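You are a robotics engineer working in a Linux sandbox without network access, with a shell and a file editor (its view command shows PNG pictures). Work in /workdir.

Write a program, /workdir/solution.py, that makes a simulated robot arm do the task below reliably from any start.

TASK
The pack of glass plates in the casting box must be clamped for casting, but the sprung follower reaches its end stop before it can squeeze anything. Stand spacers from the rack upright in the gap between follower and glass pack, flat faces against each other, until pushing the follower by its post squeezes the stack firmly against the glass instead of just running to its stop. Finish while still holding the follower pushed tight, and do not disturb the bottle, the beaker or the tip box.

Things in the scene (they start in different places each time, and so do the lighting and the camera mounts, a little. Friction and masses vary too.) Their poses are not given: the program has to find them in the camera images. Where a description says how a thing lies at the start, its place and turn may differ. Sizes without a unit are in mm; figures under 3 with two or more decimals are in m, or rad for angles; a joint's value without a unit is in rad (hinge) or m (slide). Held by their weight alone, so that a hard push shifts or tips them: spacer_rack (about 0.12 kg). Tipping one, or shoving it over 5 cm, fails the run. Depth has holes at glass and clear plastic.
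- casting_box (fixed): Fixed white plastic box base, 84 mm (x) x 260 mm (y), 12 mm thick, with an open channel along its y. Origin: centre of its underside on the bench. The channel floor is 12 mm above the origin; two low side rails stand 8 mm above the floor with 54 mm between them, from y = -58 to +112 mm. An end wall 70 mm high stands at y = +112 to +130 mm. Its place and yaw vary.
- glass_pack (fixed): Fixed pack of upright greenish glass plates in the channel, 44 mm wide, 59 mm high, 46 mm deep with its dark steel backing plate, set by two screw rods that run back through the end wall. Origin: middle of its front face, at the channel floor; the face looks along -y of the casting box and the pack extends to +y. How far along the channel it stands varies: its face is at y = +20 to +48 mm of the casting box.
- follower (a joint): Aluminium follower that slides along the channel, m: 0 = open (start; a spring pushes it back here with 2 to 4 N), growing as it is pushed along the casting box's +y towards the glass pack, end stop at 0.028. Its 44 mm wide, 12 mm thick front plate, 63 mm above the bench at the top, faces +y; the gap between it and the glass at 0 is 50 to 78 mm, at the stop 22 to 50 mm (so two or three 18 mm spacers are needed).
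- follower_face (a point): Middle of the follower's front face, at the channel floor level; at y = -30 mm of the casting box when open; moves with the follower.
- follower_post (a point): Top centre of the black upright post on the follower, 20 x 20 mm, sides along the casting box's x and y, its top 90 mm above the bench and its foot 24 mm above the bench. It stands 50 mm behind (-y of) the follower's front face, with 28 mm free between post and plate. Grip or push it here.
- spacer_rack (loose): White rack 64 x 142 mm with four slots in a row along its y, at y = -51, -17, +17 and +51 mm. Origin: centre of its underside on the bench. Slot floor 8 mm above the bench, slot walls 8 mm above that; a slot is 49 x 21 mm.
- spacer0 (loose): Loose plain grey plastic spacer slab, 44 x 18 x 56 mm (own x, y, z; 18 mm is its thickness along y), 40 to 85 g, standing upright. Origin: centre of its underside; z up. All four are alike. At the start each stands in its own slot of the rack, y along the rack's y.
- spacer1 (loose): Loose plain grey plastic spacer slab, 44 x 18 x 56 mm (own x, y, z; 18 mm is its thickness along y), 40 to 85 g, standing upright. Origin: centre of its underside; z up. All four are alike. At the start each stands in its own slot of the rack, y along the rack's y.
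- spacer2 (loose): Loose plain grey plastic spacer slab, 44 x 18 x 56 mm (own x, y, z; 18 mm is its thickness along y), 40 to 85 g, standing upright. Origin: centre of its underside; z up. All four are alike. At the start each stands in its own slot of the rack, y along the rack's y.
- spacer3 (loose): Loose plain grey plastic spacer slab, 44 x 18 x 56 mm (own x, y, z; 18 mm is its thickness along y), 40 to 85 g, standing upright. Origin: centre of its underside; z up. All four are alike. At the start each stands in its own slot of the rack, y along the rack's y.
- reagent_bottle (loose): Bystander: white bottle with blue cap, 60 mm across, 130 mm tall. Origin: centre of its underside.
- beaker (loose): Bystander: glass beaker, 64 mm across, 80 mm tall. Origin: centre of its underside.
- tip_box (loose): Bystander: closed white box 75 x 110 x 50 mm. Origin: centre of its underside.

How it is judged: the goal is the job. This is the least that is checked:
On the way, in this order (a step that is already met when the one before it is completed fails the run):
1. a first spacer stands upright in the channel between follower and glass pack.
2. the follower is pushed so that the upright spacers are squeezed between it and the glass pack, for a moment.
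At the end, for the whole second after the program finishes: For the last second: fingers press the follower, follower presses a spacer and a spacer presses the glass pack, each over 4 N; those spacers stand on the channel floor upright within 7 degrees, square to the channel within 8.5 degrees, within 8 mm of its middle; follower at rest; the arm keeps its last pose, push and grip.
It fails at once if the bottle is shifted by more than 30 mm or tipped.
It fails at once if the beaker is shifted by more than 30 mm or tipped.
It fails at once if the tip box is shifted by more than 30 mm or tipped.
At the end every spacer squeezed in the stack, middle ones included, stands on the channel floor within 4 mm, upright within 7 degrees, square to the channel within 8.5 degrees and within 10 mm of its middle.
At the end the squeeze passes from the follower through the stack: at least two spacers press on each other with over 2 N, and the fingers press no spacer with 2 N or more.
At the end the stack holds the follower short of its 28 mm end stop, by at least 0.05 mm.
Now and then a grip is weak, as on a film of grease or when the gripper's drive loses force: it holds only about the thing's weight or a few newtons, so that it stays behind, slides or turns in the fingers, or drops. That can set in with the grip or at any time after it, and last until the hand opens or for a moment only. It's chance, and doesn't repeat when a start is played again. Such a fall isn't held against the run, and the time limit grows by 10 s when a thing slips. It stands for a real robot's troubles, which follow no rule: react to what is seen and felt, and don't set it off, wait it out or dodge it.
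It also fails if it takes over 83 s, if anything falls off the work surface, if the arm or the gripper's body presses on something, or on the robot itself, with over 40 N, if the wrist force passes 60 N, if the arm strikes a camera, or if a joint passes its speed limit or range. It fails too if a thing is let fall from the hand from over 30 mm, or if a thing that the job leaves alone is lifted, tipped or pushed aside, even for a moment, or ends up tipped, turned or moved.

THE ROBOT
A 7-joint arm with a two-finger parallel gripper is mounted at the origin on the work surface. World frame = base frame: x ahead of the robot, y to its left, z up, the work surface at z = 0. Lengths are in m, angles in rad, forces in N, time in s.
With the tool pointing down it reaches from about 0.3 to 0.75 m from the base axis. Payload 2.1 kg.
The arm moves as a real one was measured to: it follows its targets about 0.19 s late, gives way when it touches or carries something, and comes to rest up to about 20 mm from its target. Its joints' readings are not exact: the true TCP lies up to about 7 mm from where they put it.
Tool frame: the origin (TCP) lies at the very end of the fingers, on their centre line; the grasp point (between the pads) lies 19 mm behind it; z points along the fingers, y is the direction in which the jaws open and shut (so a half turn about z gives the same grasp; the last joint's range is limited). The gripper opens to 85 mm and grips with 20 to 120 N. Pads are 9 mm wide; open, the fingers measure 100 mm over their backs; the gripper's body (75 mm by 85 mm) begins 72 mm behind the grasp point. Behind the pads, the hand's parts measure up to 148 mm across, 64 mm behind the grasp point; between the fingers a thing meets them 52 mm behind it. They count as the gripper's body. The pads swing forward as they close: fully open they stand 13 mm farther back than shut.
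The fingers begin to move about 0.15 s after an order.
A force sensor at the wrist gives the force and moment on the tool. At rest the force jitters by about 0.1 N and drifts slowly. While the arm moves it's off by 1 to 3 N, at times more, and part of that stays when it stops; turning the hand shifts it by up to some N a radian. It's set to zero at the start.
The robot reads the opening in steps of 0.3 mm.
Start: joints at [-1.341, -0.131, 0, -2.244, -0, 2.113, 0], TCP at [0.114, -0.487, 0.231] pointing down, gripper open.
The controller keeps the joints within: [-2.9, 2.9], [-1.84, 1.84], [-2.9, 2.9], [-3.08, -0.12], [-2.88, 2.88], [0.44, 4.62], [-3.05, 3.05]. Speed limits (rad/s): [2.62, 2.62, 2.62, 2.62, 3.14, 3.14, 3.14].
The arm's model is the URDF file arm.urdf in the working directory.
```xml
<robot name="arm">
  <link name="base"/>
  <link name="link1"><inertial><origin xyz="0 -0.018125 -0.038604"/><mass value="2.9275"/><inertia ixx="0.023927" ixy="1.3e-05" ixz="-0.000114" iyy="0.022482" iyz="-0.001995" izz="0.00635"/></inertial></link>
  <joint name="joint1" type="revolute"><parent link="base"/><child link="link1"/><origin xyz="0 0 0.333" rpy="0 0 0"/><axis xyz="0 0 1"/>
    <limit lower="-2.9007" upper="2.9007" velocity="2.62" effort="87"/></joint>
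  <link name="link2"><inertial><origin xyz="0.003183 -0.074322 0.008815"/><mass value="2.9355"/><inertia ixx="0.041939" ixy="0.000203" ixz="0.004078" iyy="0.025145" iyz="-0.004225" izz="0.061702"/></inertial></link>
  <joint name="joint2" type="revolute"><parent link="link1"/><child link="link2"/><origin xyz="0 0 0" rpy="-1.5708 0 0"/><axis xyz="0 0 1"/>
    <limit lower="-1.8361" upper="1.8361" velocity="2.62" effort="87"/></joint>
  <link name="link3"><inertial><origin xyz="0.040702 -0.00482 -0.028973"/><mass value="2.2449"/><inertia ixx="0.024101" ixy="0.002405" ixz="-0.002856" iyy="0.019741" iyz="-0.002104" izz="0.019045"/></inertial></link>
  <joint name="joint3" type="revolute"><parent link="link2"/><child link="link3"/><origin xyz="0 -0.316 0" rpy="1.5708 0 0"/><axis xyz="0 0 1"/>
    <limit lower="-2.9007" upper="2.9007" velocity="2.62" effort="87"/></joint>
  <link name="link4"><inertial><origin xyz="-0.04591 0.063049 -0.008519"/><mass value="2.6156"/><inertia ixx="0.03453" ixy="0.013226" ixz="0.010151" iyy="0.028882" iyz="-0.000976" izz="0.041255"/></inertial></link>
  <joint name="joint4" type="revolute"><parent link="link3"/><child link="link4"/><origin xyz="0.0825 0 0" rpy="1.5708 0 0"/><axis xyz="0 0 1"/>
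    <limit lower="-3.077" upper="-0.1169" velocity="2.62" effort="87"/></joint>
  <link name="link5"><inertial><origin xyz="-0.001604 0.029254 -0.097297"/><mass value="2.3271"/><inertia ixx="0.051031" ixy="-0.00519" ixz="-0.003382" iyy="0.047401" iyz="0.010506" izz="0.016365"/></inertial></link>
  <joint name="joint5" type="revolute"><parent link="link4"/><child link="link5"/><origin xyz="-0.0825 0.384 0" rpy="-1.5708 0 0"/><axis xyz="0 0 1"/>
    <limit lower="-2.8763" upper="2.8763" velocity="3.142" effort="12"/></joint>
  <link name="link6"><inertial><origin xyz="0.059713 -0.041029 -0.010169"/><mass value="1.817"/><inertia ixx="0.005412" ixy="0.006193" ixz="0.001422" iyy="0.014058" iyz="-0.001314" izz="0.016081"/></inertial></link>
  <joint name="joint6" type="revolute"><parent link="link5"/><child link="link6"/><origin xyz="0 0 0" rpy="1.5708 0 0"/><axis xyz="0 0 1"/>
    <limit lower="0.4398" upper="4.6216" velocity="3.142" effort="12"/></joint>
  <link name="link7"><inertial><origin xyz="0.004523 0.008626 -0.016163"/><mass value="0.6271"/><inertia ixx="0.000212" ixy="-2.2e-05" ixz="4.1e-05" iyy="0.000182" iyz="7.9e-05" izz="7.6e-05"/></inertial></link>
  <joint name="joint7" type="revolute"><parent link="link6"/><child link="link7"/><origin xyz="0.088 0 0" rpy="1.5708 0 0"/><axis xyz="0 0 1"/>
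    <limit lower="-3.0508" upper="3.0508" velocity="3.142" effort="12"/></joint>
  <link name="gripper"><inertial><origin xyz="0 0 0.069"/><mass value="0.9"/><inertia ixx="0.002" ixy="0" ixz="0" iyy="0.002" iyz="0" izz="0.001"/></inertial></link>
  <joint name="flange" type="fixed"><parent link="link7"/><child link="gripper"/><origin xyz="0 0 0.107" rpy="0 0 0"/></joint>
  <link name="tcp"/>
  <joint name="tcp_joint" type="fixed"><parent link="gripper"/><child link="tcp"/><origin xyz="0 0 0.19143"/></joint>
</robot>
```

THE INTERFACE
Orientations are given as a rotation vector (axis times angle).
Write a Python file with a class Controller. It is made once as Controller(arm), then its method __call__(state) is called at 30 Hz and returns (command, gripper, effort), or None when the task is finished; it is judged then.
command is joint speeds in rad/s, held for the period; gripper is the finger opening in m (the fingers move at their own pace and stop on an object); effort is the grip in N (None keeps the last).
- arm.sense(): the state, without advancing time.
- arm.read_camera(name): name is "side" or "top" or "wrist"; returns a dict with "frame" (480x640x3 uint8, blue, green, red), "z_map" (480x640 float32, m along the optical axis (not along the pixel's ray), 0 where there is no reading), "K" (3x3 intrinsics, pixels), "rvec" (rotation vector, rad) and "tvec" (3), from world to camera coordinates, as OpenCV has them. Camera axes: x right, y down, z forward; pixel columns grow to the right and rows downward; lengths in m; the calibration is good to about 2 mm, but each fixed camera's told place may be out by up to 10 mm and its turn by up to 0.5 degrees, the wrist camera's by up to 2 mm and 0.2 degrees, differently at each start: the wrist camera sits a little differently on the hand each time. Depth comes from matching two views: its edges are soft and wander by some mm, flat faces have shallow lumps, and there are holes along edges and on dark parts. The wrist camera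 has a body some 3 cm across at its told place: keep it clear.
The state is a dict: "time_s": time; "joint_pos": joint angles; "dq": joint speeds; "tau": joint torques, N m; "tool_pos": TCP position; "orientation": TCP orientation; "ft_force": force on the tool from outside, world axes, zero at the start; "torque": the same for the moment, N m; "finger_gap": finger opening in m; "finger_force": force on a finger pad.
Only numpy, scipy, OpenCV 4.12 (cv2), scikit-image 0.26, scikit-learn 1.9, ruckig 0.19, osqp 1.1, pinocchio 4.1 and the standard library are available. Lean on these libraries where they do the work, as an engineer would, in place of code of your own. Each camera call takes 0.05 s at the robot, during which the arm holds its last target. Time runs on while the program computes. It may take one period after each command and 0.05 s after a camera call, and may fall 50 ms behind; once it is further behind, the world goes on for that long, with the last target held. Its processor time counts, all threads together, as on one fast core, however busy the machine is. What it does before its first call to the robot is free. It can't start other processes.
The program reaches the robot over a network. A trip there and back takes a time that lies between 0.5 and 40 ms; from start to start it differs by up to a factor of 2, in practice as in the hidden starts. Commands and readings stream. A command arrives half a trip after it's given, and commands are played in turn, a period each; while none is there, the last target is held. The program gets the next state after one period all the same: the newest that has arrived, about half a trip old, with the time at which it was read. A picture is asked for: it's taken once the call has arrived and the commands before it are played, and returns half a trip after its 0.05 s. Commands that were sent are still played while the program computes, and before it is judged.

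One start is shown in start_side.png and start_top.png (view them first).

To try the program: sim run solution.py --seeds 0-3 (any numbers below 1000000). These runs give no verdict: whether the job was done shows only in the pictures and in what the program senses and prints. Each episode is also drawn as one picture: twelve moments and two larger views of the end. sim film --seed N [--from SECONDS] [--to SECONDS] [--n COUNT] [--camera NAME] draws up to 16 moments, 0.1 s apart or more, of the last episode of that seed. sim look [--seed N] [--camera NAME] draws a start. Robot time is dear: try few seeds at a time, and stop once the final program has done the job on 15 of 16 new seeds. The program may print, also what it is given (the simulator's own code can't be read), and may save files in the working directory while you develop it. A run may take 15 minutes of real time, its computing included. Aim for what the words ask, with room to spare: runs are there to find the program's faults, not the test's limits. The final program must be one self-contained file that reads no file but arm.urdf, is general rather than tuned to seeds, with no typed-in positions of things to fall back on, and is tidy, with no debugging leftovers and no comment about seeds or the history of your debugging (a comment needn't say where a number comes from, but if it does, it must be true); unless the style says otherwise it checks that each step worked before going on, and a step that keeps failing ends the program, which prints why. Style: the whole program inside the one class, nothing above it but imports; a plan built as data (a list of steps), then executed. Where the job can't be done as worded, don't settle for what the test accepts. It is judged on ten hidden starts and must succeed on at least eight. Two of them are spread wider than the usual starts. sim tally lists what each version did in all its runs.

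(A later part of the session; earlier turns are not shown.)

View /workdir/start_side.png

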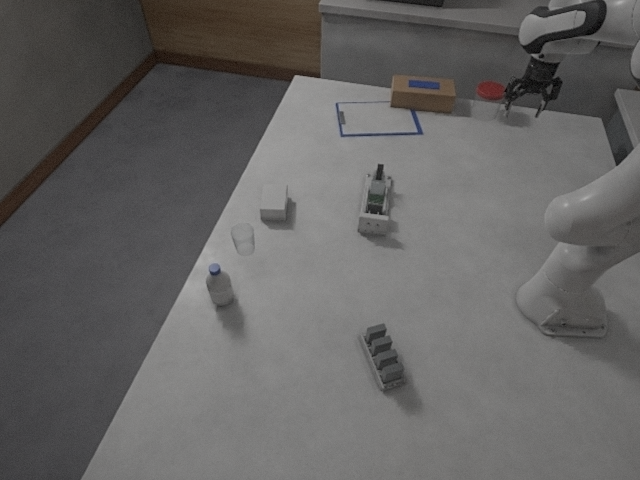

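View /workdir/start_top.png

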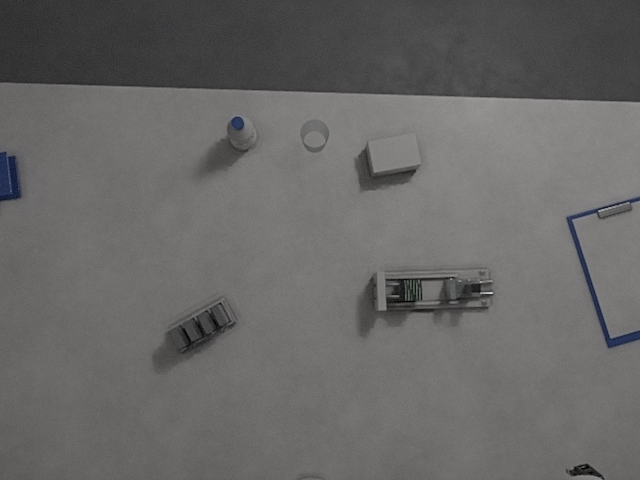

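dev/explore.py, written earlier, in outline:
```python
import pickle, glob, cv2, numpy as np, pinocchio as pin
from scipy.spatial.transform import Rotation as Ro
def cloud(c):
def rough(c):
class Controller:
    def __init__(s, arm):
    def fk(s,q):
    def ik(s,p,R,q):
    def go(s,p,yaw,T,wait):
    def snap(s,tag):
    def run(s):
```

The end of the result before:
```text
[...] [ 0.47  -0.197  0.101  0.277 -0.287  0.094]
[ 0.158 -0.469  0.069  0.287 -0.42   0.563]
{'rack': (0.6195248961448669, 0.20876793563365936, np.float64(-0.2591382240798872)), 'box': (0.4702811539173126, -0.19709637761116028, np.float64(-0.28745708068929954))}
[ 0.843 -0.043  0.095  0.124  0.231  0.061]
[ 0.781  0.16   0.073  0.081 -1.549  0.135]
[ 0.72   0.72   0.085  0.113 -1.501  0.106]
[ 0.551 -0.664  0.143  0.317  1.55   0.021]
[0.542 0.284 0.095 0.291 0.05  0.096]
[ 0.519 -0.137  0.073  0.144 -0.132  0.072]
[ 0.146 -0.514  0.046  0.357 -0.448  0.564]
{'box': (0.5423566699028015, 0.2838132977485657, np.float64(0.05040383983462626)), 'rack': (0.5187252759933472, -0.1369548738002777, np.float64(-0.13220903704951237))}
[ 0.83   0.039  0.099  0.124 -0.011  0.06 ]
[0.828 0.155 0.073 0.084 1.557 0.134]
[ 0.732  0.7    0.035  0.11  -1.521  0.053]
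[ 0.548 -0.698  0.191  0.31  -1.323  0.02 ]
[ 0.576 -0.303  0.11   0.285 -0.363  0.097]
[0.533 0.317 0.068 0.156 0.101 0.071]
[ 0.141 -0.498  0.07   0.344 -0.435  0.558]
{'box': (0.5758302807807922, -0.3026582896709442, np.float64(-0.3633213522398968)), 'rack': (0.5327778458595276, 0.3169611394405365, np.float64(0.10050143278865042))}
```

```bash
cd /workdir; sim run dev/explore.py --seeds 0-1 | grep -v '^    \['; ls data pics
```

```text
seed 0: ran (25.11 s)
  peaks (forces smoothed over 0.04 s; joint_speed as a share of its limit): {'wrist_N': 3.34, 'joint_speed': 0.66}
  printed:
    /workdir/data/ex_5758.pkl
seed 1: ran (25.26 s, 0.13 s of it while the program computed)
  peaks (forces smoothed over 0.04 s; joint_speed as a share of its limit): {'wrist_N': 2.35, 'joint_speed': 0.65}
  printed:
    /workdir/data/ex_4925.pkl
seed 0 drawn, picture: /workdir/pics/film_6_0.png
seed 1 drawn, picture: /workdir/pics/film_6_1.png
2 run
data:
ex_4925.pkl
ex_5758.pkl
start_0.pkl
start_1.pkl
start_2.pkl
start_3.pkl

pics:
film_6_0.png
film_6_1.png
look_1.png
look_2.png
look_3.png
look_4.png
look_5.png
look_6.png
look_7.png
look_8.png
```

```bash
cd /workdir; cat > dev/v2.py <<'E'
import sys;sys.path.insert(0,'dev')
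from explore import *
np.set_printoptions(precision=4,suppress=True,linewidth=160)
d=pickle.load(open('data/ex_5758.pkl','rb'))
ims=[]
for c in d['pics']:
    P,ok=cloud(c)
    h=cv2.applyColorMap(np.clip((P[...,2]+.01)/.11*255,0,255).astype('u1'),cv2.COLORMAP_TURBO);h[~ok]=0
    ims.append(np.vstack([c['frame'],h]))
cv2.imwrite('m.png',np.hstack([ims[0],ims[1],ims[3]]))
cv2.imwrite('m2.png',np.hstack([ims[5],ims[7],ims[8]]))
C=Controller(None)
for i,(st,qc) in enumerate(d['log']):
    if i%5==0 and i<330: print('%.2f'%st['time_s'],(st['joint_pos']-qc)*1e3,(st['tool_pos']-C.fk(qc).translation)*1e3,st['ft_force'].round(1))
try:
    import matplotlib;print('mpl')
except Exception as e:print(e)
E
python3 dev/v2.py
```

View /workdir/m.png

View /workdir/m2.png

```text
0.00 [-0.0291 -0.0168 -0.     -0.0169  0.     -0.0002 -0.0493] [-0.0196  0.0011  0.0047] [0. 0. 0.]
0.23 [-5.5928 -3.2192 -0.0131 -3.2496 -0.0079 -0.006  -9.4793] [-2.9761  0.381   0.1304] [-0.   0.  -0.1]
0.40 [-30.3218 -17.539   -0.0202 -17.6556   0.0017  -0.1535 -51.4758] [-16.1864   1.8957   0.7453] [-0.2  0.   0.1]
0.57 [ -73.4746  -46.1503   -0.0067  -47.5312   -0.0038   -0.424  -130.6434] [-40.0941   4.8887   1.6929] [-0.9  0.3 -0.7]
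0.73 [-116.6979  -80.9349   -0.0098  -84.0668    0.0058    0.3619 -206.4473] [-65.7753   6.0233   3.4703] [-1.9 -0.4 -0. ]
0.90 [-151.8272 -109.7587   -0.0155 -112.8766    0.0026    2.4553 -269.4446] [-87.9743  -0.2645   6.9436] [-1.4 -0.8 -0.2]
1.07 [-175.859  -128.4127   -0.0051 -132.2793    0.0016    4.689  -313.796 ] [-103.7864  -13.1996   10.5291] [-0.7  1.1  0.1]
1.23 [-185.4716 -135.6791    0.3378 -141.2564    0.0017    6.7249 -333.2538] [-109.5713  -29.3325   13.3795] [ 0.2 -0.2 -0.1]
1.40 [-178.9516 -131.5686    1.5207 -139.1503   -0.0033    8.1203 -324.5022] [-103.511   -42.9667   14.8291] [ 0.8  0.7 -0.6]
1.57 [-156.5252 -117.3156    2.9413 -126.7397    0.0091    8.6335 -288.6796] [-87.3973 -48.5056  14.3187] [ 0.8 -0.8  0.1]
1.73 [-121.1866  -95.2793    3.6984 -106.0749    0.0193    8.3817 -231.2481] [-65.6925 -43.4921  11.7678] [ 2.9  0.3 -0.1]
1.90 [ -78.887   -68.8526    3.749   -80.4407    0.0166    8.1452 -161.6783] [-42.9953 -29.7431   7.7147] [ 2.8 -0.4 -0.2]
2.07 [-38.5341 -42.5431   3.7435 -54.2306   0.0063   8.0243 -93.0858] [-23.0925 -12.725    3.2453] [ 2.6 -0.6 -0.5]
2.23 [-10.4963 -22.3151   3.7374 -33.3067   0.0153   7.9949 -42.765 ] [-9.3357  0.0761 -0.1174] [ 2.1  0.1 -0.1]
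2.40 [ -2.8671 -13.6131   3.7372 -23.3038   0.0183   8.0107 -24.5584] [-4.4784  3.0601 -1.1471] [ 1.9 -0.5 -0.4]
2.57 [ -2.8554 -12.4869   2.6678 -20.7769   0.0015   8.0051 -22.5565] [-4.0072  2.0164 -0.7194] [ 1.8 -1.  -0.1]
2.73 [ -2.8638 -12.4939   2.3888 -20.1422   0.0113   8.0146 -22.1641] [-3.8497  1.7205 -0.4236] [ 1.7 -0.8 -0.2]
2.90 [ -2.8554 -12.4631   2.3899 -20.1371   0.0172   8.0157 -22.0219] [-3.8484  1.7283 -0.4411] [ 1.9 -0.9 -0.2]
3.07 [ -2.8641 -12.4884   2.3832 -20.1275   0.02     8.0031 -21.9931] [-3.8488  1.7178 -0.4214] [ 1.7 -0.9 -0.2]
3.23 [ -2.8572 -12.4743   2.3875 -20.1329   0.0093   8.0005 -21.9745] [-3.8513  1.7247 -0.4332] [ 1.7 -0.9 -0.4]
3.48 [ -2.8607 -17.2341   2.3967 -16.8384   0.0155  -0.0414 -21.9794] [-4.0273  1.823   3.4662] [ 1.9 -0.9 -0.1]
3.64 [ -2.8599 -37.1705   2.3836  -2.4076   0.0329 -35.2528 -21.9644] [-4.6449  2.1428 19.9246] [ 1.6 -1.  -0.2]
3.81 [ -2.8513 -53.3793   2.397   16.9191   0.0239 -73.0481 -21.9073] [-3.7985  1.7155 35.8927] [ 1.8 -0.9  0.4]
3.98 [ -2.8519 -39.3701   2.3843  26.2006   0.0168 -68.2131 -21.8743] [-0.3318 -0.1083 31.3255] [ 1.7 -1.1  0.4]
4.14 [ -2.8419  -6.7994   2.3834  18.5913   0.01   -31.8927 -21.8836] [ 0.4824 -0.5134  9.8573] [ 1.8 -1.9 -1.1]
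4.31 [ -2.8527  11.765    2.3798  15.5683   0.023  -13.4728 -21.881 ] [ 0.5076 -0.5251 -1.9862] [ 1.9 -0.8 -1.1]
4.47 [ -2.8561  12.8223   2.3943  15.5716   0.0232 -11.1176 -21.8709] [ 0.9255 -0.736  -2.4726] [ 1.8 -0.6 -0.1]
4.64 [ -2.8622  12.815    2.3936  15.556    0.0149 -10.4386 -21.8789] [ 1.0974 -0.8333 -2.4166] [ 1.9 -0.9 -0. ]
4.81 [ -2.8582  12.8182   2.3896  15.5654   0.0157 -10.3351 -21.8705] [ 1.1281 -0.8494 -2.4056] [ 1.6 -1.  -0.1]
4.97 [ -2.8602  12.8321   2.4039  15.5539   0.018  -10.3101 -21.8802] [ 1.1313 -0.841  -2.4176] [ 1.7 -0.9 -0.2]
5.14 [ -2.8522  12.9014   2.3857  15.5134   0.0254 -10.1961 -21.8744] [ 1.128  -0.846  -2.4705] [ 1.6 -0.8 -0.2]
5.39 [ -2.8673  23.6328   2.3994   9.0982   0.012    6.9442 -21.8791] [  0.9094  -0.7343 -10.7769] [ 1.6 -0.8 -0.1]
5.56 [ -2.8596  48.2327   2.3905  -6.0009   0.0206  47.3855 -21.8899] [  1.0062  -0.785  -29.9666] [ 1.8 -0.8 -0.3]
5.72 [ -2.8577  51.2049   2.396  -11.1999   0.0207  69.6951 -21.8816] [  4.7306  -2.7481 -32.2775] [ 2.3 -1.5 -0.3]
5.89 [ -5.5879  27.5553   2.3859  -2.2737   0.0133  47.4233 -23.3676] [  6.0084  -5.4517 -14.7614] [ 1.8 -1.7  0.9]
6.06 [-45.9497  15.1896   2.3947   3.7614   0.0195  33.3728 -45.409 ] [ -4.8134 -29.3544  -5.1652] [ 1.8 -0.9  0.5]
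6.22 [-142.7501   25.8823    2.3883   15.8685    0.0035   30.9871  -99.7959] [-25.2006 -88.5833  -6.8166] [ 0.3 -3.6  0.2]
6.39 [-248.2592   44.8171    2.4673   35.0342    0.0214   29.9957 -158.1545] [ -28.8165 -157.3341  -10.4113] [ 0.6 -4.  -0.3]
6.56 [-313.2785   66.4168    5.6297   58.1364    0.0188   28.6793 -189.9027] [   1.114  -199.1165  -13.82  ] [-0.7 -6.  -0.5]
6.72 [-316.9619   82.7957   11.5339   80.5267    0.0155   23.9375 -185.2041] [  47.0463 -191.6673  -14.3068] [ 4.2 -2.2  1.2]
6.89 [-260.3565   86.5073   16.0017   88.8911    0.0008   19.9251 -148.6284] [  73.4156 -140.3079  -12.857 ] [2.8 0.  2.1]
7.06 [-162.4066   75.0343   17.1982   77.5005    0.0131   18.2159  -92.5808] [ 63.0587 -71.8395 -10.5541] [0.4 1.8 0.9]
7.22 [-61.1365  54.8046  17.204   55.3136   0.0209  17.8637 -37.4462] [ 31.4416 -13.6418  -7.6818] [-0.5  2.8 -0. ]
7.39 [ -7.1581  37.7076  17.0357  36.254    0.021   17.8614 -10.2225] [ 9.5949 13.4214 -5.5079] [-1.   1.9  1.1]
7.56 [-1.957  30.9452 10.9168 28.1474  0.0094 17.8739 -9.2432] [ 7.8659 11.5407 -4.9455] [ 0.5  0.3 -0.2]
7.72 [-1.9418 30.5021  1.957  26.7294  0.016  17.8629 -9.2432] [10.3961  6.2448 -5.3256] [ 0.3 -0.1 -0.3]
7.89 [-1.9452 30.5135  1.1783 26.401   0.0119 17.8761 -9.2419] [10.5338  5.7316 -5.4818] [ 0.6  0.  -0.1]
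8.06 [-1.9494 30.512   1.1819 26.3906  0.0113 17.8696 -9.2301] [10.5286  5.728  -5.4862] [ 0.5  0.1 -0.2]
8.22 [-1.9564 30.5144  1.1836 26.3967  0.018  17.8776 -9.237 ] [10.5336  5.7287 -5.4842] [0.5 0.1 0. ]
8.47 [-1.9514 29.2458  1.1852 27.199   0.0142 15.7933 -9.2329] [10.4817  5.7018 -4.518 ] [0.4 0.1 0.1]
8.64 [-1.9505 13.8177  1.1776 36.6163  0.0208 -9.2729 -9.2503] [9.9409 5.3764 7.0896] [ 0.4 -0.1  0. ]
8.81 [ -1.9596 -15.4412   1.175   48.4756   0.0147 -56.8163  -9.2393] [ 7.2465  3.7673 26.282 ] [0.9 0.2 0.1]
8.97 [ -1.9555 -36.1598   1.179   43.0306   0.0139 -82.3527  -9.2566] [ 2.7334  1.0982 34.2276] [ 0.2 -0.8  1.4]
9.14 [ -1.9572 -20.9045   1.1836  24.9417   0.021  -52.0113  -9.2457] [ 1.0343  0.1022 19.2831] [ 0.8 -0.1  0.4]
9.31 [ -1.9383   4.5456   1.1729  14.3964   0.0124 -20.6021  -9.2486] [ 0.1008 -0.4404  1.604 ] [ 0.3 -0.5 -1.2]
9.47 [ -1.9385  11.7148   1.1724  13.9635   0.0096 -13.8219  -9.2343] [ 0.2868 -0.3292 -2.4519] [ 0.4 -0.1  0.2]
9.64 [ -1.9501  11.7098   1.1809  13.9822   0.0163 -12.4438  -9.2325] [ 0.6506 -0.1138 -2.324 ] [ 0.6 -0.2  0. ]
9.81 [ -1.9511  11.7077   1.186   13.9741   0.0146 -12.1858  -9.2434] [ 0.7128 -0.074  -2.3043] [ 0.3 -0.2 -0. ]
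9.97 [ -1.9411  11.6997   1.1787  13.978    0.0099 -12.1598  -9.2453] [ 0.7223 -0.0676 -2.2954] [ 0.3 -0.1 -0. ]
10.14 [ -1.9517  11.7012   1.1784  13.9741   0.0142 -12.1643  -9.2472] [ 0.7223 -0.0747 -2.2984] [ 0.2 -0.1 -0. ]
10.38 [-1.9545 15.9437  1.1723 11.6741  0.0168 -5.6447 -9.2346] [ 0.6243 -0.1392 -5.348 ] [ 0.2 -0.1 -0. ]
10.55 [-1.9509 39.3944  1.17   -1.0213  0.0114 30.5311 -9.2338] [  0.3919  -0.2775 -22.2412] [ 0.5 -0.  -0.1]
10.72 [ -1.9419  57.4848   1.1846 -12.2228   0.0137  66.6919  -9.2425] [  2.2848   0.8631 -35.2424] [ 0.4 -0.4 -0.2]
10.88 [-1.9442 40.1954  1.1775 -6.1989  0.0191 57.9899 -9.1703] [  5.8712   2.9798 -22.5992] [ 0.5 -0.3  0.1]
11.05 [-1.9337 16.4338  1.1876 -1.311   0.0098 36.189   3.4521] [ 6.321  3.254 -7.545] [1.  0.  0.6]
11.22 [-1.9352 10.8132  1.1832 -1.6821  0.0146 31.9778 61.2913] [ 6.0181  3.0694 -4.5831] [ 0.1  0.2 -0.9]
No module named 'matplotlib'
```

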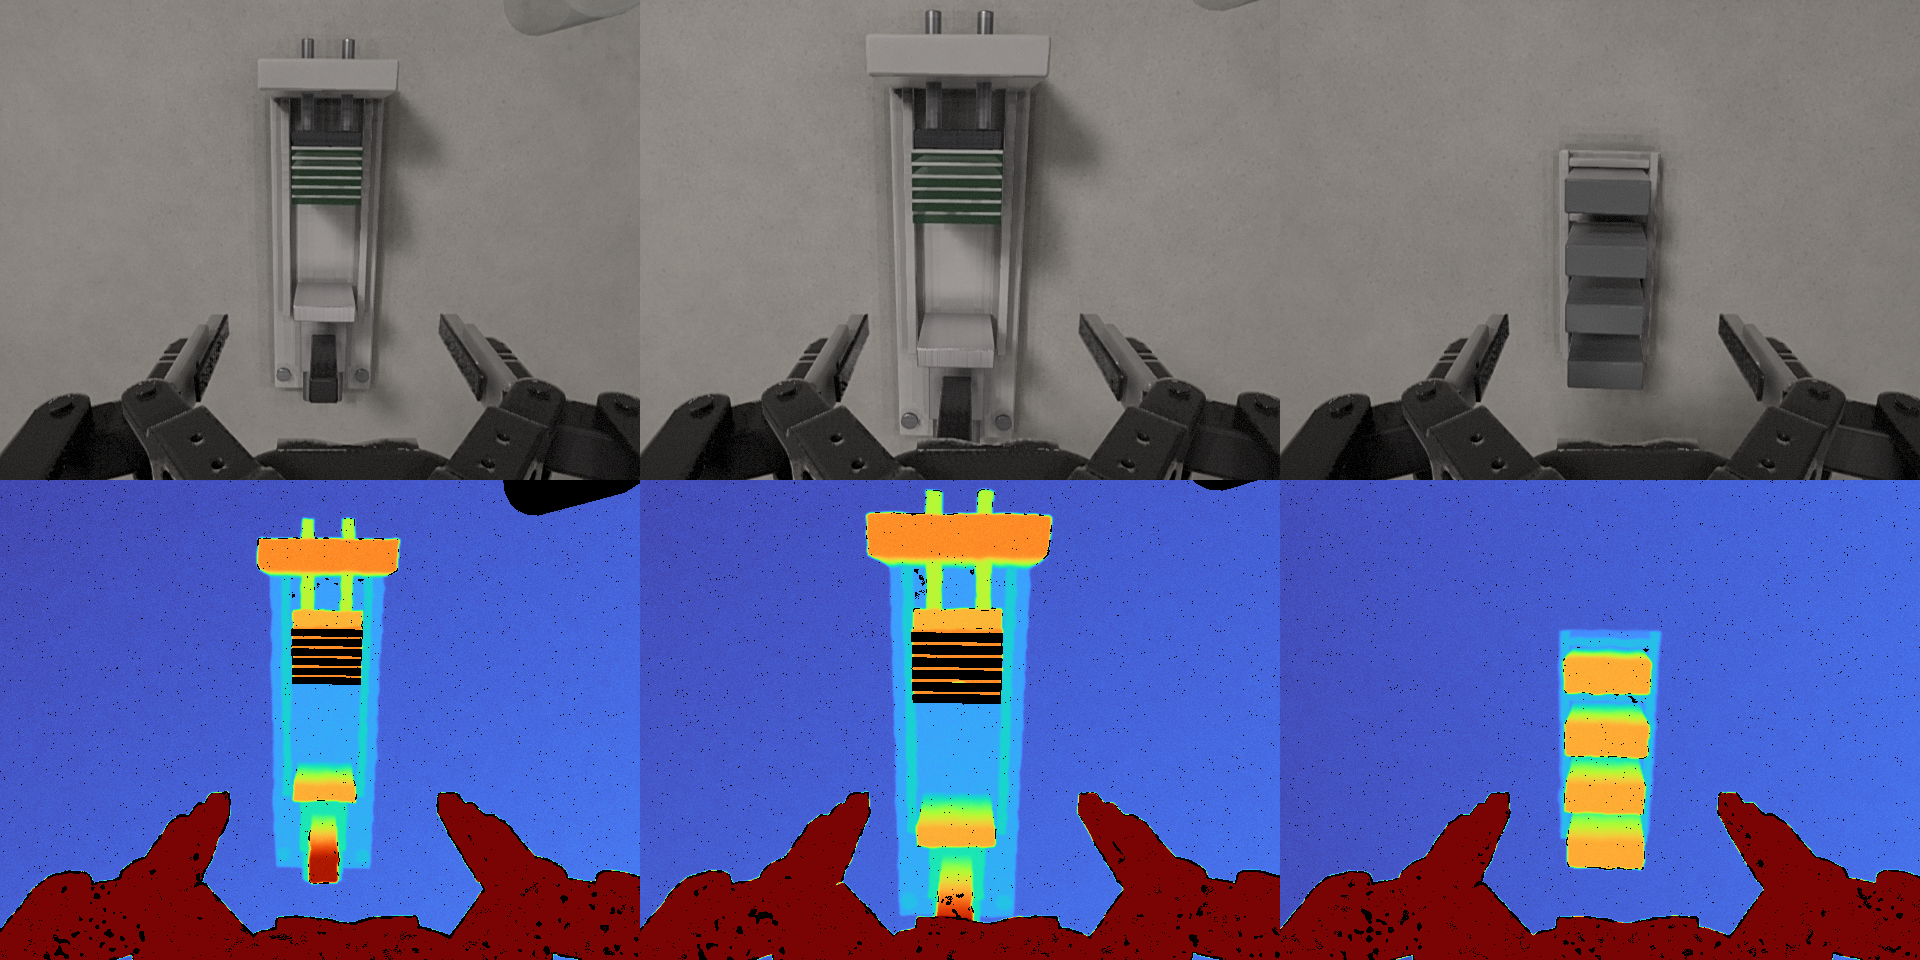

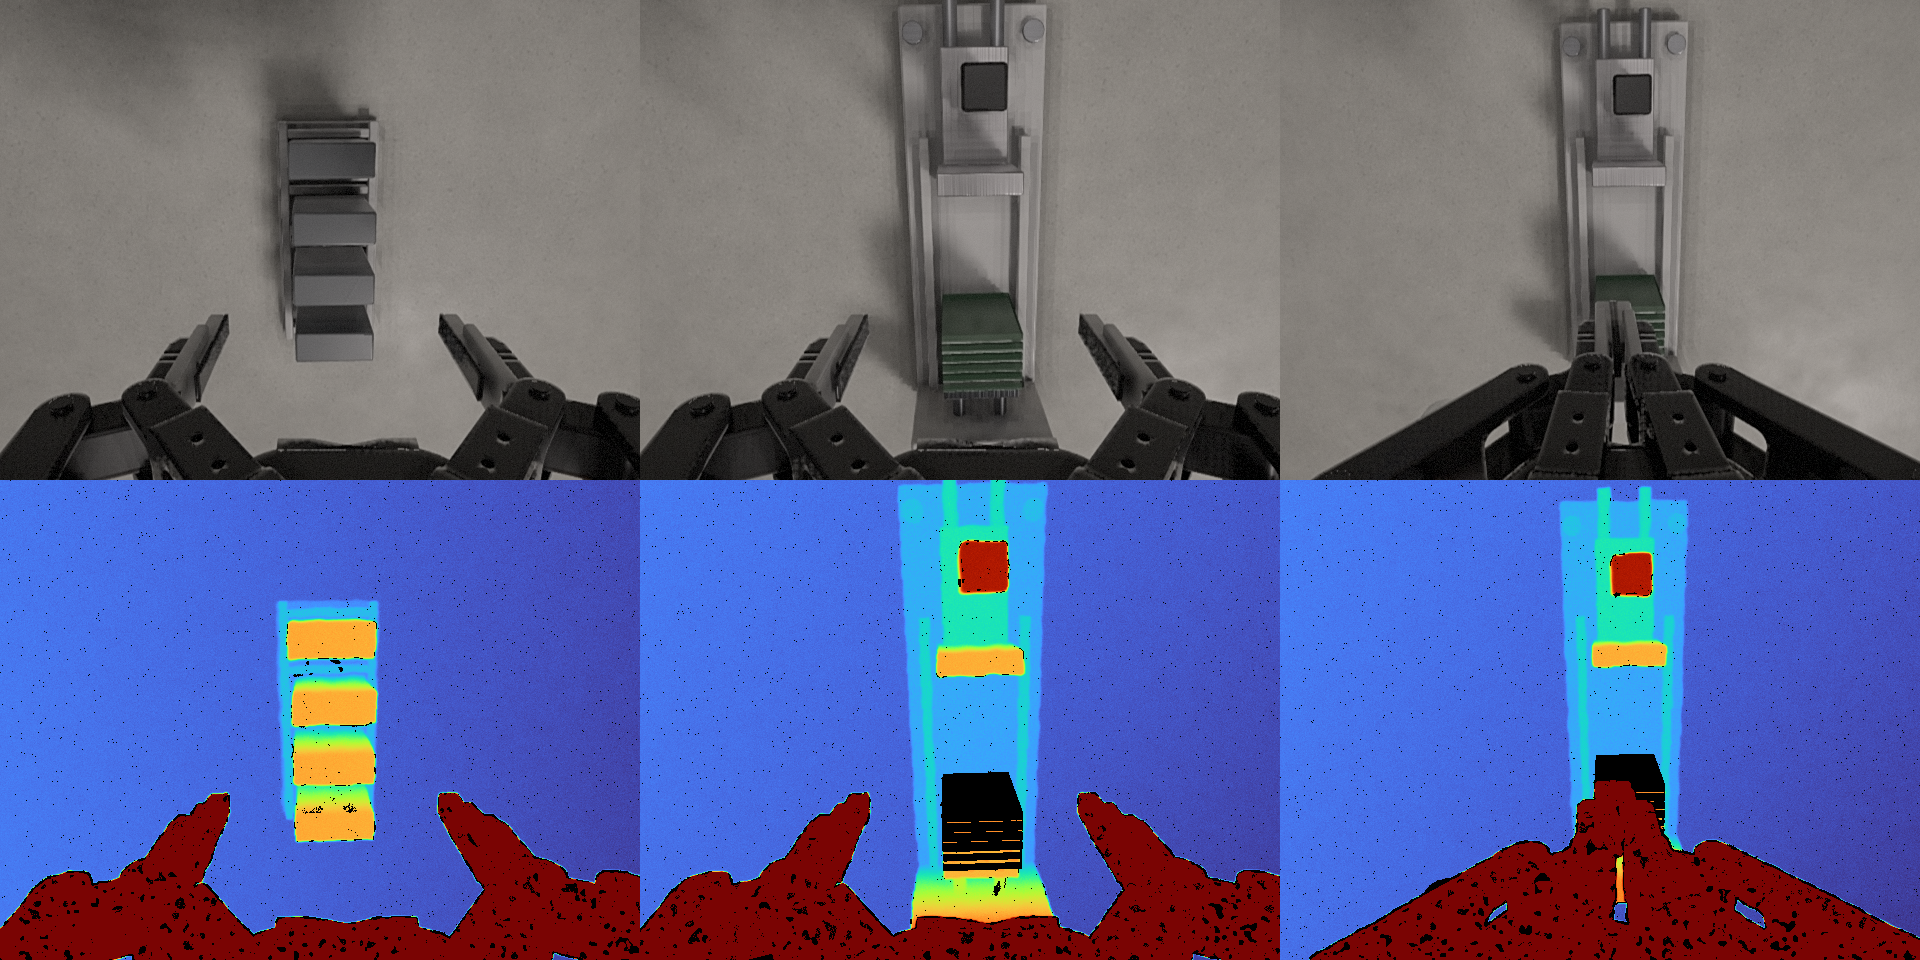

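```bash
cd /workdir; cat > dev/v3.py <<'E'
import sys;sys.path.insert(0,'dev')
from explore import *
from scipy.optimize import least_squares
np.set_printoptions(precision=2,suppress=True,linewidth=170)
C=Controller(None)
fid=C.m.getFrameId('gripper')
for f in ('5758','4925'):
  d=pickle.load(open(f'data/ex_{f}.pkl','rb'))
  L=d['log']
  for i,(st,qc) in enumerate(L):
    if i%8==0 and i>3 and (f=='5758' and i<420 or abs(st['dq']).max()<.004):
        q=st['joint_pos'];J=pin.computeFrameJacobian(C.m,C.d,q,fid,pin.LOCAL_WORLD_ALIGNED)
        K=J.T@np.diag([750]*3+[15]*3)@J+np.diag([40,30,50,25,35,25,10]);D=J.T@np.diag([37]*3+[2]*3)@J+np.diag([4,6,5,5,3,2,1])
        g=pin.computeGeneralizedGravity(C.m,C.d,q)
        print('%.2f'%st['time_s'],K@(L[i-2][1]-q)-D@st['dq'],st['dq'],st['tau']-g)
E
python3 dev/v3.py
```

```text
0.33 [1.9  0.33 1.58 0.34 0.2  0.12 0.23] [-0. -0. -0.  0. -0. -0.  0.] [ 0.36 -0.85  0.19  0.73  0.03  0.19  0.01]
0.60 [10.27  1.82  8.75  3.03  1.1   1.04  1.28] [0.15 0.03 0.   0.02 0.   0.   0.25] [ 2.03 -0.52  1.67  2.16  0.24  0.55  0.64]
0.87 [17.7   3.65 15.5   4.11  1.78  1.55  1.81] [ 0.45  0.22  0.    0.22 -0.    0.02  0.74] [ 2.   -0.18  1.85  1.88  0.38  0.5   0.49]
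1.13 [23.63  4.73 20.94  4.    2.23  1.66  2.1 ] [0.66 0.37 0.01 0.36 0.   0.02 1.1 ] [ 1.78 -0.63  2.12  1.62  0.45  0.44  0.58]
1.40 [25.3   4.85 22.3   3.22  2.25  1.48  2.03] [0.73 0.43 0.01 0.42 0.   0.01 1.23] [ 0.75 -1.15  1.22  1.65  0.23  0.39  0.52]
1.67 [20.26  3.8  17.61  2.41  1.77  1.15  1.64] [ 0.64  0.38  0.01  0.38 -0.    0.    1.08] [-0.35 -1.74  0.13  1.61  0.19  0.55  0.53]
1.93 [10.02  1.8   8.58  2.03  0.95  0.79  1.06] [ 0.41  0.26  0.    0.25  0.   -0.    0.7 ] [-1.54 -2.04 -0.89  1.91  0.13  0.42  0.53]
2.20 [ 0.71 -0.04  0.45  1.88  0.24  0.45  0.59] [ 0.14  0.1   0.    0.11  0.   -0.    0.25] [-1.37 -1.92 -1.25  2.03 -0.03  0.35  0.49]
2.47 [-0.16 -0.03 -0.4   1.59  0.16  0.22  0.54] [-0.    0.01 -0.01  0.02  0.    0.    0.01] [-0.13 -1.37 -0.24  2.03  0.18  0.25  0.45]
2.73 [-0.    0.28 -0.24  1.4   0.18  0.16  0.54] [-0. -0.  0.  0. -0. -0.  0.] [-0.07 -1.3  -0.25  1.98  0.32  0.25  0.51]
3.00 [-0.01  0.25 -0.25  1.42  0.18  0.17  0.54] [-0.  0.  0.  0. -0.  0. -0.] [-0.14 -1.28 -0.27  1.9   0.12  0.24  0.54]
3.27 [-0.02  0.26 -0.26  1.43  0.18  0.17  0.54] [-0. -0.  0. -0. -0. -0. -0.] [-0.04 -1.29 -0.33  1.99  0.17  0.26  0.53]
3.61 [ 0.01  4.67 -0.22 -1.61  0.18  0.14  0.54] [ 0.    0.01 -0.   -0.   -0.    0.   -0.  ] [-0.12 -0.61 -0.22  1.39  0.15  0.39  0.55]
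3.88 [ 0.01 12.11 -0.24 -8.36  0.17 -0.28  0.54] [-0.    0.19  0.   -0.01  0.    0.2  -0.  ] [-0.12  0.61 -0.32 -0.81  0.16  0.67  0.52]
4.14 [-0.01  0.96 -0.24 -1.82  0.19  0.14  0.54] [ 0.    0.18  0.   -0.05 -0.    0.19  0.  ] [-0.05 -3.43 -0.17  1.16  0.12  0.75  0.55]
4.41 [-0.02 -1.65 -0.24 -0.04  0.19  0.28  0.54] [ 0.    0.    0.   -0.   -0.    0.03 -0.  ] [-0.21 -2.62 -0.28  0.74  0.26  0.66  0.54]
4.67 [ 0.   -1.65 -0.22 -0.05  0.19  0.31  0.54] [-0.  0.  0. -0.  0.  0.  0.] [-0.07 -2.78 -0.28  0.84  0.19  0.56  0.54]
4.94 [ 0.02 -1.64 -0.2  -0.05  0.19  0.3   0.53] [-0.  0. -0. -0. -0.  0.  0.] [-0.02 -2.77 -0.21  0.82  0.12  0.6   0.58]
5.29 [ 0.03 -1.66 -0.2  -0.05  0.19  0.3   0.53] [-0.  0.  0.  0.  0.  0.  0.] [ 0.02 -2.8  -0.12  0.84  0.09  0.64  0.54]
5.56 [  0.02 -11.41  -0.2    6.59   0.19   0.5    0.53] [-0.   -0.02  0.    0.    0.   -0.    0.  ] [-0.1  -5.28 -0.25  2.66  0.25  0.32  0.5 ]
5.83 [ 0.03 -7.84 -0.19  4.19  0.19 -0.67  0.54] [-0.   -0.16 -0.    0.06 -0.   -0.16 -0.  ] [-0.1  -3.83 -0.17  1.72  0.17 -0.89  0.59]
6.09 [10.6  -1.85  8.46  0.16  0.6  -1.16  0.53] [ 0.01 -0.02 -0.    0.   -0.   -0.02  0.  ] [ 1.85 -2.26  1.09  0.97  0.31 -1.    0.58]
6.36 [45.82 -4.77 38.02  0.18  2.16 -1.22  0.58] [ 0.53 -0.    0.01  0.   -0.   -0.    0.29] [ 7.16 -3.83  5.76  0.78  0.53 -0.87  0.67]
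6.62 [59.85 -7.58 49.78 -1.06  2.85 -1.55  0.53] [ 1.17 -0.03  0.05  0.   -0.   -0.03  0.7 ] [ 2.14 -5.16  1.79 -0.38  0.45 -0.93  0.73]
6.89 [42.64 -7.18 35.45 -2.34  2.21 -1.82  0.49] [ 1.26 -0.11  0.03 -0.1  -0.   -0.02  0.73] [-3.81 -5.01 -2.84 -0.94  0.17 -1.03  0.69]
7.16 [10.3  -4.9   8.25 -1.48  0.74 -1.49  0.49] [ 0.74 -0.14  0.   -0.16 -0.   -0.    0.4 ] [-6.13 -4.01 -5.09 -0.1   0.08 -0.88  0.47]
7.42 [-4.82 -3.09 -5.16 -0.92 -0.08 -1.14  0.49] [ 0.07 -0.06 -0.02 -0.07 -0.   -0.    0.01] [-3.44 -3.33 -3.69  0.13  0.03 -0.5   0.49]
7.69 [ 0.25 -3.48  0.19 -0.74  0.07 -1.02  0.18] [ 0.    0.   -0.04 -0.    0.    0.   -0.  ] [ 0.37 -3.77  0.43  0.12  0.14 -0.6   0.21]
7.96 [ 0.23 -3.52  0.09 -0.71  0.08 -1.01  0.21] [-0. -0. -0. -0. -0.  0.  0.] [ 0.09 -3.72  0.11  0.17  0.14 -0.63  0.27]
8.22 [ 0.22 -3.54  0.07 -0.7   0.08 -1.01  0.22] [-0.  0. -0.  0.  0. -0. -0.] [ 0.01 -3.71  0.08  0.07  0.08 -0.49  0.18]
8.57 [ 0.23 -2.42  0.08 -1.46  0.08 -1.03  0.22] [-0.  0.  0. -0. -0.  0.  0.] [ 0.18 -3.69  0.11  0.14  0.1  -0.6   0.19]
8.84 [ 0.18  8.56  0.04 -7.3   0.08 -0.23  0.22] [ 0.   0.   0.  -0.1  0.   0.  -0. ] [ 0.1  -0.5  -0.03 -0.51  0.08  0.67  0.23]
9.11 [ 0.2   6.66  0.05 -5.24  0.08 -0.12  0.22] [ 0.    0.17 -0.   -0.12  0.    0.27 -0.  ] [ 0.13 -1.17 -0.05  0.35 -0.    0.67  0.14]
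9.38 [ 0.19 -2.1   0.05  0.27  0.09  0.5   0.22] [-0.    0.05  0.   -0.   -0.    0.05 -0.  ] [ 0.07 -3.48 -0.04  1.34  0.18  0.67  0.24]
9.64 [ 0.16 -1.52  0.02 -0.01  0.08  0.4   0.22] [ 0.    0.    0.    0.    0.    0.01 -0.  ] [ 0.12 -2.44 -0.05  0.79  0.08  0.72  0.26]
9.91 [ 0.18 -1.52  0.03 -0.    0.09  0.4   0.22] [ 0. -0.  0.  0. -0.  0.  0.] [ 0.09 -2.53  0.    0.83  0.08  0.64  0.22]
10.18 [ 0.2  -1.53  0.06  0.02  0.08  0.41  0.22] [ 0. -0. -0. -0.  0.  0. -0.] [ 0.11 -2.64  0.02  0.89  0.01  0.75  0.2 ]
10.52 [ 0.2  -5.79  0.06  2.94  0.08  0.53  0.22] [-0.  0. -0. -0. -0.  0.  0.] [ 0.09 -3.33  0.08  1.3   0.14  0.73  0.16]
10.78 [  0.2  -12.42   0.06   7.37   0.09  -0.31   0.22] [-0.   -0.12 -0.    0.05 -0.   -0.07  0.  ] [ 0.14 -5.37 -0.03  2.68  0.09 -0.85  0.2 ]
11.05 [ 0.24 -1.85  0.09  0.69  0.05 -0.99  0.12] [-0.   -0.1   0.    0.   -0.   -0.08  0.  ] [ 0.1  -1.66 -0.05  0.71  0.08 -0.83  0.23]
11.32 [ 1.26 -2.27  1.05  0.78 -0.57 -0.94 -1.58] [-0.   -0.   -0.    0.    0.   -0.01 -0.12] [ 0.54 -2.82  0.37  1.33 -0.28 -0.74 -0.61]
11.58 [ 1.93 -3.17  1.69  1.44 -0.96 -0.91 -2.89] [-0.   0.  -0.  -0.   0.   0.  -0.8] [ 0.46 -3.03  0.4   1.51 -0.12 -0.69 -0.52]
11.85 [ 2.48 -4.54  2.21  2.43 -1.31 -0.87 -4.06] [-0.   -0.   -0.    0.   -0.   -0.   -1.49] [ 0.44 -3.76  0.22  1.95 -0.11 -0.76 -0.49]
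12.12 [ 2.77 -5.17  2.48  2.77 -1.49 -0.88 -4.72] [-0.   -0.01 -0.    0.01 -0.   -0.02 -2.01] [ 0.21 -3.88  0.22  2.06 -0.05 -0.84 -0.48]
12.38 [ 3.43 -4.82  3.11  2.54 -1.88 -0.94 -5.86] [-0.   -0.02 -0.    0.01  0.   -0.03 -2.06] [ 0.36 -3.67  0.12  1.76 -0.08 -0.94 -0.51]
12.65 [ 3.26 -4.67  2.95  2.45 -1.76 -0.94 -5.58] [-0.   -0.02  0.    0.01  0.   -0.03 -2.06] [ 0.26 -3.55  0.13  1.84  0.   -0.92 -0.58]
12.92 [ 1.62 -4.5   1.4   2.35 -0.77 -0.91 -2.76] [ 0.   -0.01  0.    0.01  0.   -0.03 -1.79] [ 0.13 -3.7   0.09  1.85  0.08 -0.83 -0.38]
13.18 [ 1.04 -4.29  0.86  2.24 -0.4  -0.86 -1.49] [-0.   -0.01 -0.    0.   -0.   -0.02 -0.96] [ 0.39 -3.79  0.25  1.93 -0.17 -0.69 -0.32]
13.45 [ 0.6  -4.16  0.44  2.16 -0.16 -0.84 -0.59] [ 0.   -0.   -0.    0.   -0.   -0.01 -0.32] [ 0.45 -3.75  0.3   1.98 -0.1  -0.71 -0.45]
13.72 [ 0.63 -4.16  0.47  2.16 -0.17 -0.83 -0.52] [-0.   -0.    0.   -0.   -0.   -0.   -0.04] [ 0.51 -3.81  0.4   2.01 -0.18 -0.75 -0.42]
13.98 [ 0.66 -4.14  0.49  2.15 -0.18 -0.84 -0.53] [-0. -0. -0. -0.  0.  0. -0.] [ 0.55 -3.92  0.43  1.94 -0.15 -0.69 -0.57]
14.25 [ 0.65 -4.14  0.48  2.15 -0.18 -0.84 -0.54] [-0. -0.  0.  0.  0.  0.  0.] [ 0.5  -3.83  0.41  2.1  -0.2  -0.82 -0.52]
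14.60 [ 0.65 -4.14  0.48  2.14 -0.18 -0.84 -0.53] [-0. -0.  0.  0. -0.  0. -0.] [ 0.63 -3.8   0.38  2.09 -0.14 -0.75 -0.58]
14.87 [ 0.65  2.27  0.48 -2.31 -0.18 -0.97 -0.53] [-0.  0.  0.  0.  0. -0.  0.] [ 0.52 -2.11  0.52  0.91 -0.36 -0.62 -0.43]
15.93 [ 0.64 -1.61  0.46  0.03 -0.21  0.39 -0.53] [-0. -0.  0.  0. -0.  0.  0.] [ 0.53 -2.57  0.45  0.87 -0.24  0.6  -0.51]
16.20 [ 0.63 -1.62  0.45  0.05 -0.21  0.39 -0.53] [ 0. -0.  0. -0.  0.  0.  0.] [ 0.51 -2.52  0.49  0.95 -0.31  0.7  -0.51]
16.55 [ 0.65 -1.88  0.48  0.22 -0.21  0.4  -0.53] [-0.  0. -0. -0.  0.  0.  0.] [ 0.53 -2.63  0.51  0.89 -0.28  0.73 -0.5 ]
19.22 [-0.69 -0.47  0.69  1.68 -0.03 -0.74 -0.23] [-0.  0.  0.  0.  0.  0.  0.] [-0.49 -1.55  0.83  2.13  0.05 -0.79 -0.26]
19.48 [-0.72 -0.48  0.65  1.7  -0.03 -0.74 -0.23] [-0.  0.  0. -0.  0. -0.  0.] [-0.64 -1.66  0.93  2.14  0.03 -0.55 -0.19]
19.82 [-0.71  1.55  0.67  0.3  -0.02 -0.79 -0.22] [ 0.  0.  0.  0.  0.  0. -0.] [-0.65 -1.38  0.82  1.97 -0.06 -0.62 -0.23]
20.89 [-0.75 -1.82  0.65  0.18 -0.01  0.48 -0.22] [ 0.  0. -0.  0.  0.  0.  0.] [-0.65 -2.81  0.78  1.03  0.04  0.87 -0.24]
21.16 [-0.79 -1.8   0.59  0.16 -0.01  0.48 -0.21] [ 0.  0.  0.  0. -0.  0. -0.] [-0.58 -2.85  0.91  0.92  0.02  0.71 -0.28]
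21.43 [-0.79 -1.79  0.6   0.16 -0.01  0.48 -0.21] [ 0. -0.  0.  0.  0. -0. -0.] [-0.71 -2.83  0.89  1.01  0.01  0.82 -0.26]
21.77 [-0.72 -8.1   0.64  4.43 -0.01  0.68 -0.22] [-0. -0. -0. -0.  0. -0.  0.] [-0.61 -4.23  0.79  1.84 -0.03  0.68 -0.23]
22.57 [-0.77 -2.01  0.62  0.61 -0.02 -0.92 -0.22] [ 0.  0. -0.  0. -0.  0.  0.] [-0.53 -2.79  0.84  1.26 -0.   -0.57 -0.25]
22.84 [-0.78 -2.05  0.6   0.65 -0.02 -0.89 -0.22] [ 0.  0.  0. -0.  0. -0.  0.] [-0.63 -2.59  0.82  1.17  0.02 -0.78 -0.18]
23.11 [-0.74 -2.04  0.64  0.65 -0.02 -0.89 -0.22] [-0.  0. -0. -0.  0. -0. -0.] [-0.64 -2.78  0.81  1.27 -0.02 -0.6  -0.36]
23.38 [-0.77 -2.02  0.61  0.63 -0.02 -0.9  -0.22] [-0. -0.  0. -0. -0.  0. -0.] [-0.49 -2.71  0.9   1.26 -0.07 -0.65 -0.25]
23.64 [-0.75 -2.03  0.63  0.63 -0.02 -0.89 -0.22] [-0.  0.  0.  0.  0. -0. -0.] [-0.64 -2.81  0.87  1.27  0.04 -0.69 -0.18]
0.47 [ 4.    0.28  3.35 -0.09  0.3   0.04  0.17] [ 0. -0.  0. -0.  0. -0.  0.] [ 0.83 -1.01  0.57  0.76  0.08  0.24  0.13]
2.87 [0.86 0.04 0.08 1.34 0.18 0.59 0.43] [-0.  0. -0.  0.  0.  0.  0.] [ 0.55 -1.07 -0.2   1.67  0.15  0.62  0.45]
3.13 [0.84 0.04 0.05 1.36 0.18 0.6  0.44] [-0. -0.  0. -0. -0. -0. -0.] [ 0.48 -1.03 -0.27  1.65  0.17  0.6   0.41]
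3.40 [0.84 0.05 0.07 1.33 0.18 0.59 0.43] [ 0.  0. -0.  0. -0. -0.  0.] [ 0.46 -1.11 -0.18  1.58  0.26  0.76  0.39]
4.82 [ 0.87 -1.49  0.1   0.01  0.17  0.4   0.43] [ 0.  0. -0. -0.  0.  0.  0.] [ 0.59 -2.25 -0.15  0.7   0.16  0.73  0.41]
5.08 [ 0.86 -1.47  0.09 -0.01  0.17  0.39  0.43] [ 0. -0. -0. -0.  0. -0.  0.] [ 0.46 -2.26 -0.18  0.71  0.19  0.62  0.42]
5.43 [ 0.88 -1.51  0.11  0.02  0.17  0.4   0.43] [-0. -0. -0. -0.  0. -0.  0.] [ 0.49 -2.32 -0.2   0.67  0.21  0.64  0.35]
8.10 [-0.52 -0.04  1.02  1.61 -0.13 -0.9  -0.4 ] [ 0.  0. -0.  0.  0.  0. -0.] [-0.55 -0.93  1.09  1.77 -0.09 -0.82 -0.36]
8.37 [-0.52 -0.05  1.02  1.61 -0.12 -0.9  -0.4 ] [-0.  0. -0.  0. -0. -0. -0.] [-0.51 -1.05  1.05  1.86 -0.13 -0.91 -0.45]
8.72 [-0.51  0.92  1.03  0.92 -0.13 -0.91 -0.4 ] [-0.  0. -0. -0. -0.  0. -0.] [-0.51 -0.9   1.05  1.91 -0.23 -0.83 -0.42]
10.05 [-0.56 -1.42  0.99 -0.12 -0.11  0.29 -0.39] [ 0. -0. -0.  0. -0.  0.  0.] [-0.49 -2.32  1.08  0.71 -0.08  0.55 -0.43]
10.32 [-0.52 -1.42  1.01 -0.12 -0.12  0.29 -0.39] [-0. -0. -0.  0.  0. -0. -0.] [-0.5  -2.31  1.14  0.74 -0.09  0.52 -0.45]
10.67 [-0.54 -5.47  0.99  2.77 -0.11  0.39 -0.39] [ 0. -0. -0.  0. -0.  0.  0.] [-0.54 -3.16  0.95  1.21 -0.23  0.5  -0.3 ]
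14.13 [-0.47 -4.23  1.07  2.41 -0.17 -0.68 -0.53] [ 0. -0. -0.  0.  0.  0. -0.] [-0.31 -3.7   1.18  2.06 -0.15 -0.69 -0.57]
14.40 [-0.47 -4.23  1.06  2.4  -0.17 -0.68 -0.53] [ 0.  0. -0.  0.  0.  0. -0.] [-0.39 -3.74  1.14  2.09 -0.16 -0.69 -0.5 ]
14.75 [-0.47 -4.24  1.06  2.42 -0.17 -0.67 -0.53] [ 0. -0.  0. -0. -0.  0.  0.] [-0.48 -3.71  1.15  2.2  -0.22 -0.56 -0.5 ]
15.02 [-0.48  1.86  1.07 -1.95 -0.17 -0.76 -0.53] [ 0. -0.  0. -0. -0.  0.  0.] [-0.42 -2.03  1.24  0.92 -0.15 -0.47 -0.55]
16.08 [-0.47 -1.72  1.06  0.25 -0.17  0.55 -0.53] [ 0. -0.  0. -0. -0.  0. -0.] [-0.43 -2.54  1.09  0.88 -0.16  0.73 -0.52]
16.35 [-0.49 -1.76  1.05  0.28 -0.17  0.56 -0.53] [ 0.  0.  0. -0. -0. -0.  0.] [-0.44 -2.57  1.19  1.01 -0.19  0.83 -0.48]
16.70 [-0.49 -1.96  1.06  0.41 -0.16  0.56 -0.53] [ 0.  0.  0.  0. -0. -0.  0.] [-0.41 -2.59  1.21  0.99 -0.21  0.81 -0.4 ]
19.37 [ 0.08 -3.37 -0.25 -0.6   0.17 -0.95  0.42] [ 0. -0.  0. -0. -0.  0. -0.] [ 0.07 -3.34 -0.24  0.21  0.13 -0.53  0.4 ]
19.63 [ 0.1  -3.38 -0.22 -0.59  0.16 -0.95  0.41] [ 0. -0.  0. -0.  0. -0.  0.] [-0.05 -3.32 -0.36  0.1   0.18 -0.57  0.44]
19.98 [ 0.12 -1.58 -0.21 -1.89  0.16 -0.95  0.41] [-0. -0.  0. -0. -0.  0.  0.] [-0.02 -3.12 -0.38  0.06  0.06 -0.5   0.34]
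21.05 [ 0.09 -1.48 -0.23  0.14  0.17  0.49  0.41] [ 0. -0.  0.  0.  0.  0.  0.] [ 0.01 -2.26 -0.21  0.77  0.11  0.72  0.5 ]
21.32 [ 0.09 -1.5  -0.23  0.15  0.18  0.49  0.42] [ 0.  0.  0. -0. -0.  0. -0.] [ 0.03 -2.13 -0.3   0.8   0.05  0.71  0.44]
21.58 [ 0.11 -1.5  -0.21  0.14  0.18  0.49  0.42] [-0.  0. -0.  0. -0.  0. -0.] [ 0.01 -2.27 -0.29  0.75  0.15  0.63  0.37]
21.93 [ 0.1  -6.9  -0.21  4.14  0.17  0.58  0.41] [ 0. -0. -0.  0.  0.  0.  0.] [-0.03 -3.58 -0.33  1.9   0.2   0.45  0.35]
22.73 [ 0.1  -2.25 -0.22  0.84  0.17 -0.86  0.41] [ 0.  0. -0. -0. -0. -0.  0.] [ 0.05 -2.44 -0.29  1.18  0.19 -0.6   0.39]
23.00 [ 0.1  -2.21 -0.22  0.81  0.17 -0.87  0.42] [-0. -0. -0. -0. -0.  0. -0.] [ 0.01 -2.37 -0.32  1.09  0.12 -0.59  0.27]
23.27 [ 0.09 -2.22 -0.22  0.81  0.17 -0.86  0.42] [ 0.  0. -0.  0. -0. -0. -0.] [ 0.09 -2.39 -0.33  1.13  0.08 -0.75  0.46]
23.53 [ 0.07 -2.23 -0.25  0.83  0.17 -0.86  0.42] [ 0.  0.  0. -0. -0. -0.  0.] [ 0.01 -2.46 -0.12  1.1   0.17 -0.79  0.43]
23.80 [ 0.1  -2.21 -0.22  0.82  0.17 -0.86  0.42] [-0. -0.  0. -0. -0.  0. -0.] [ 0.02 -2.46 -0.3   1.05  0.2  -0.6   0.42]
```

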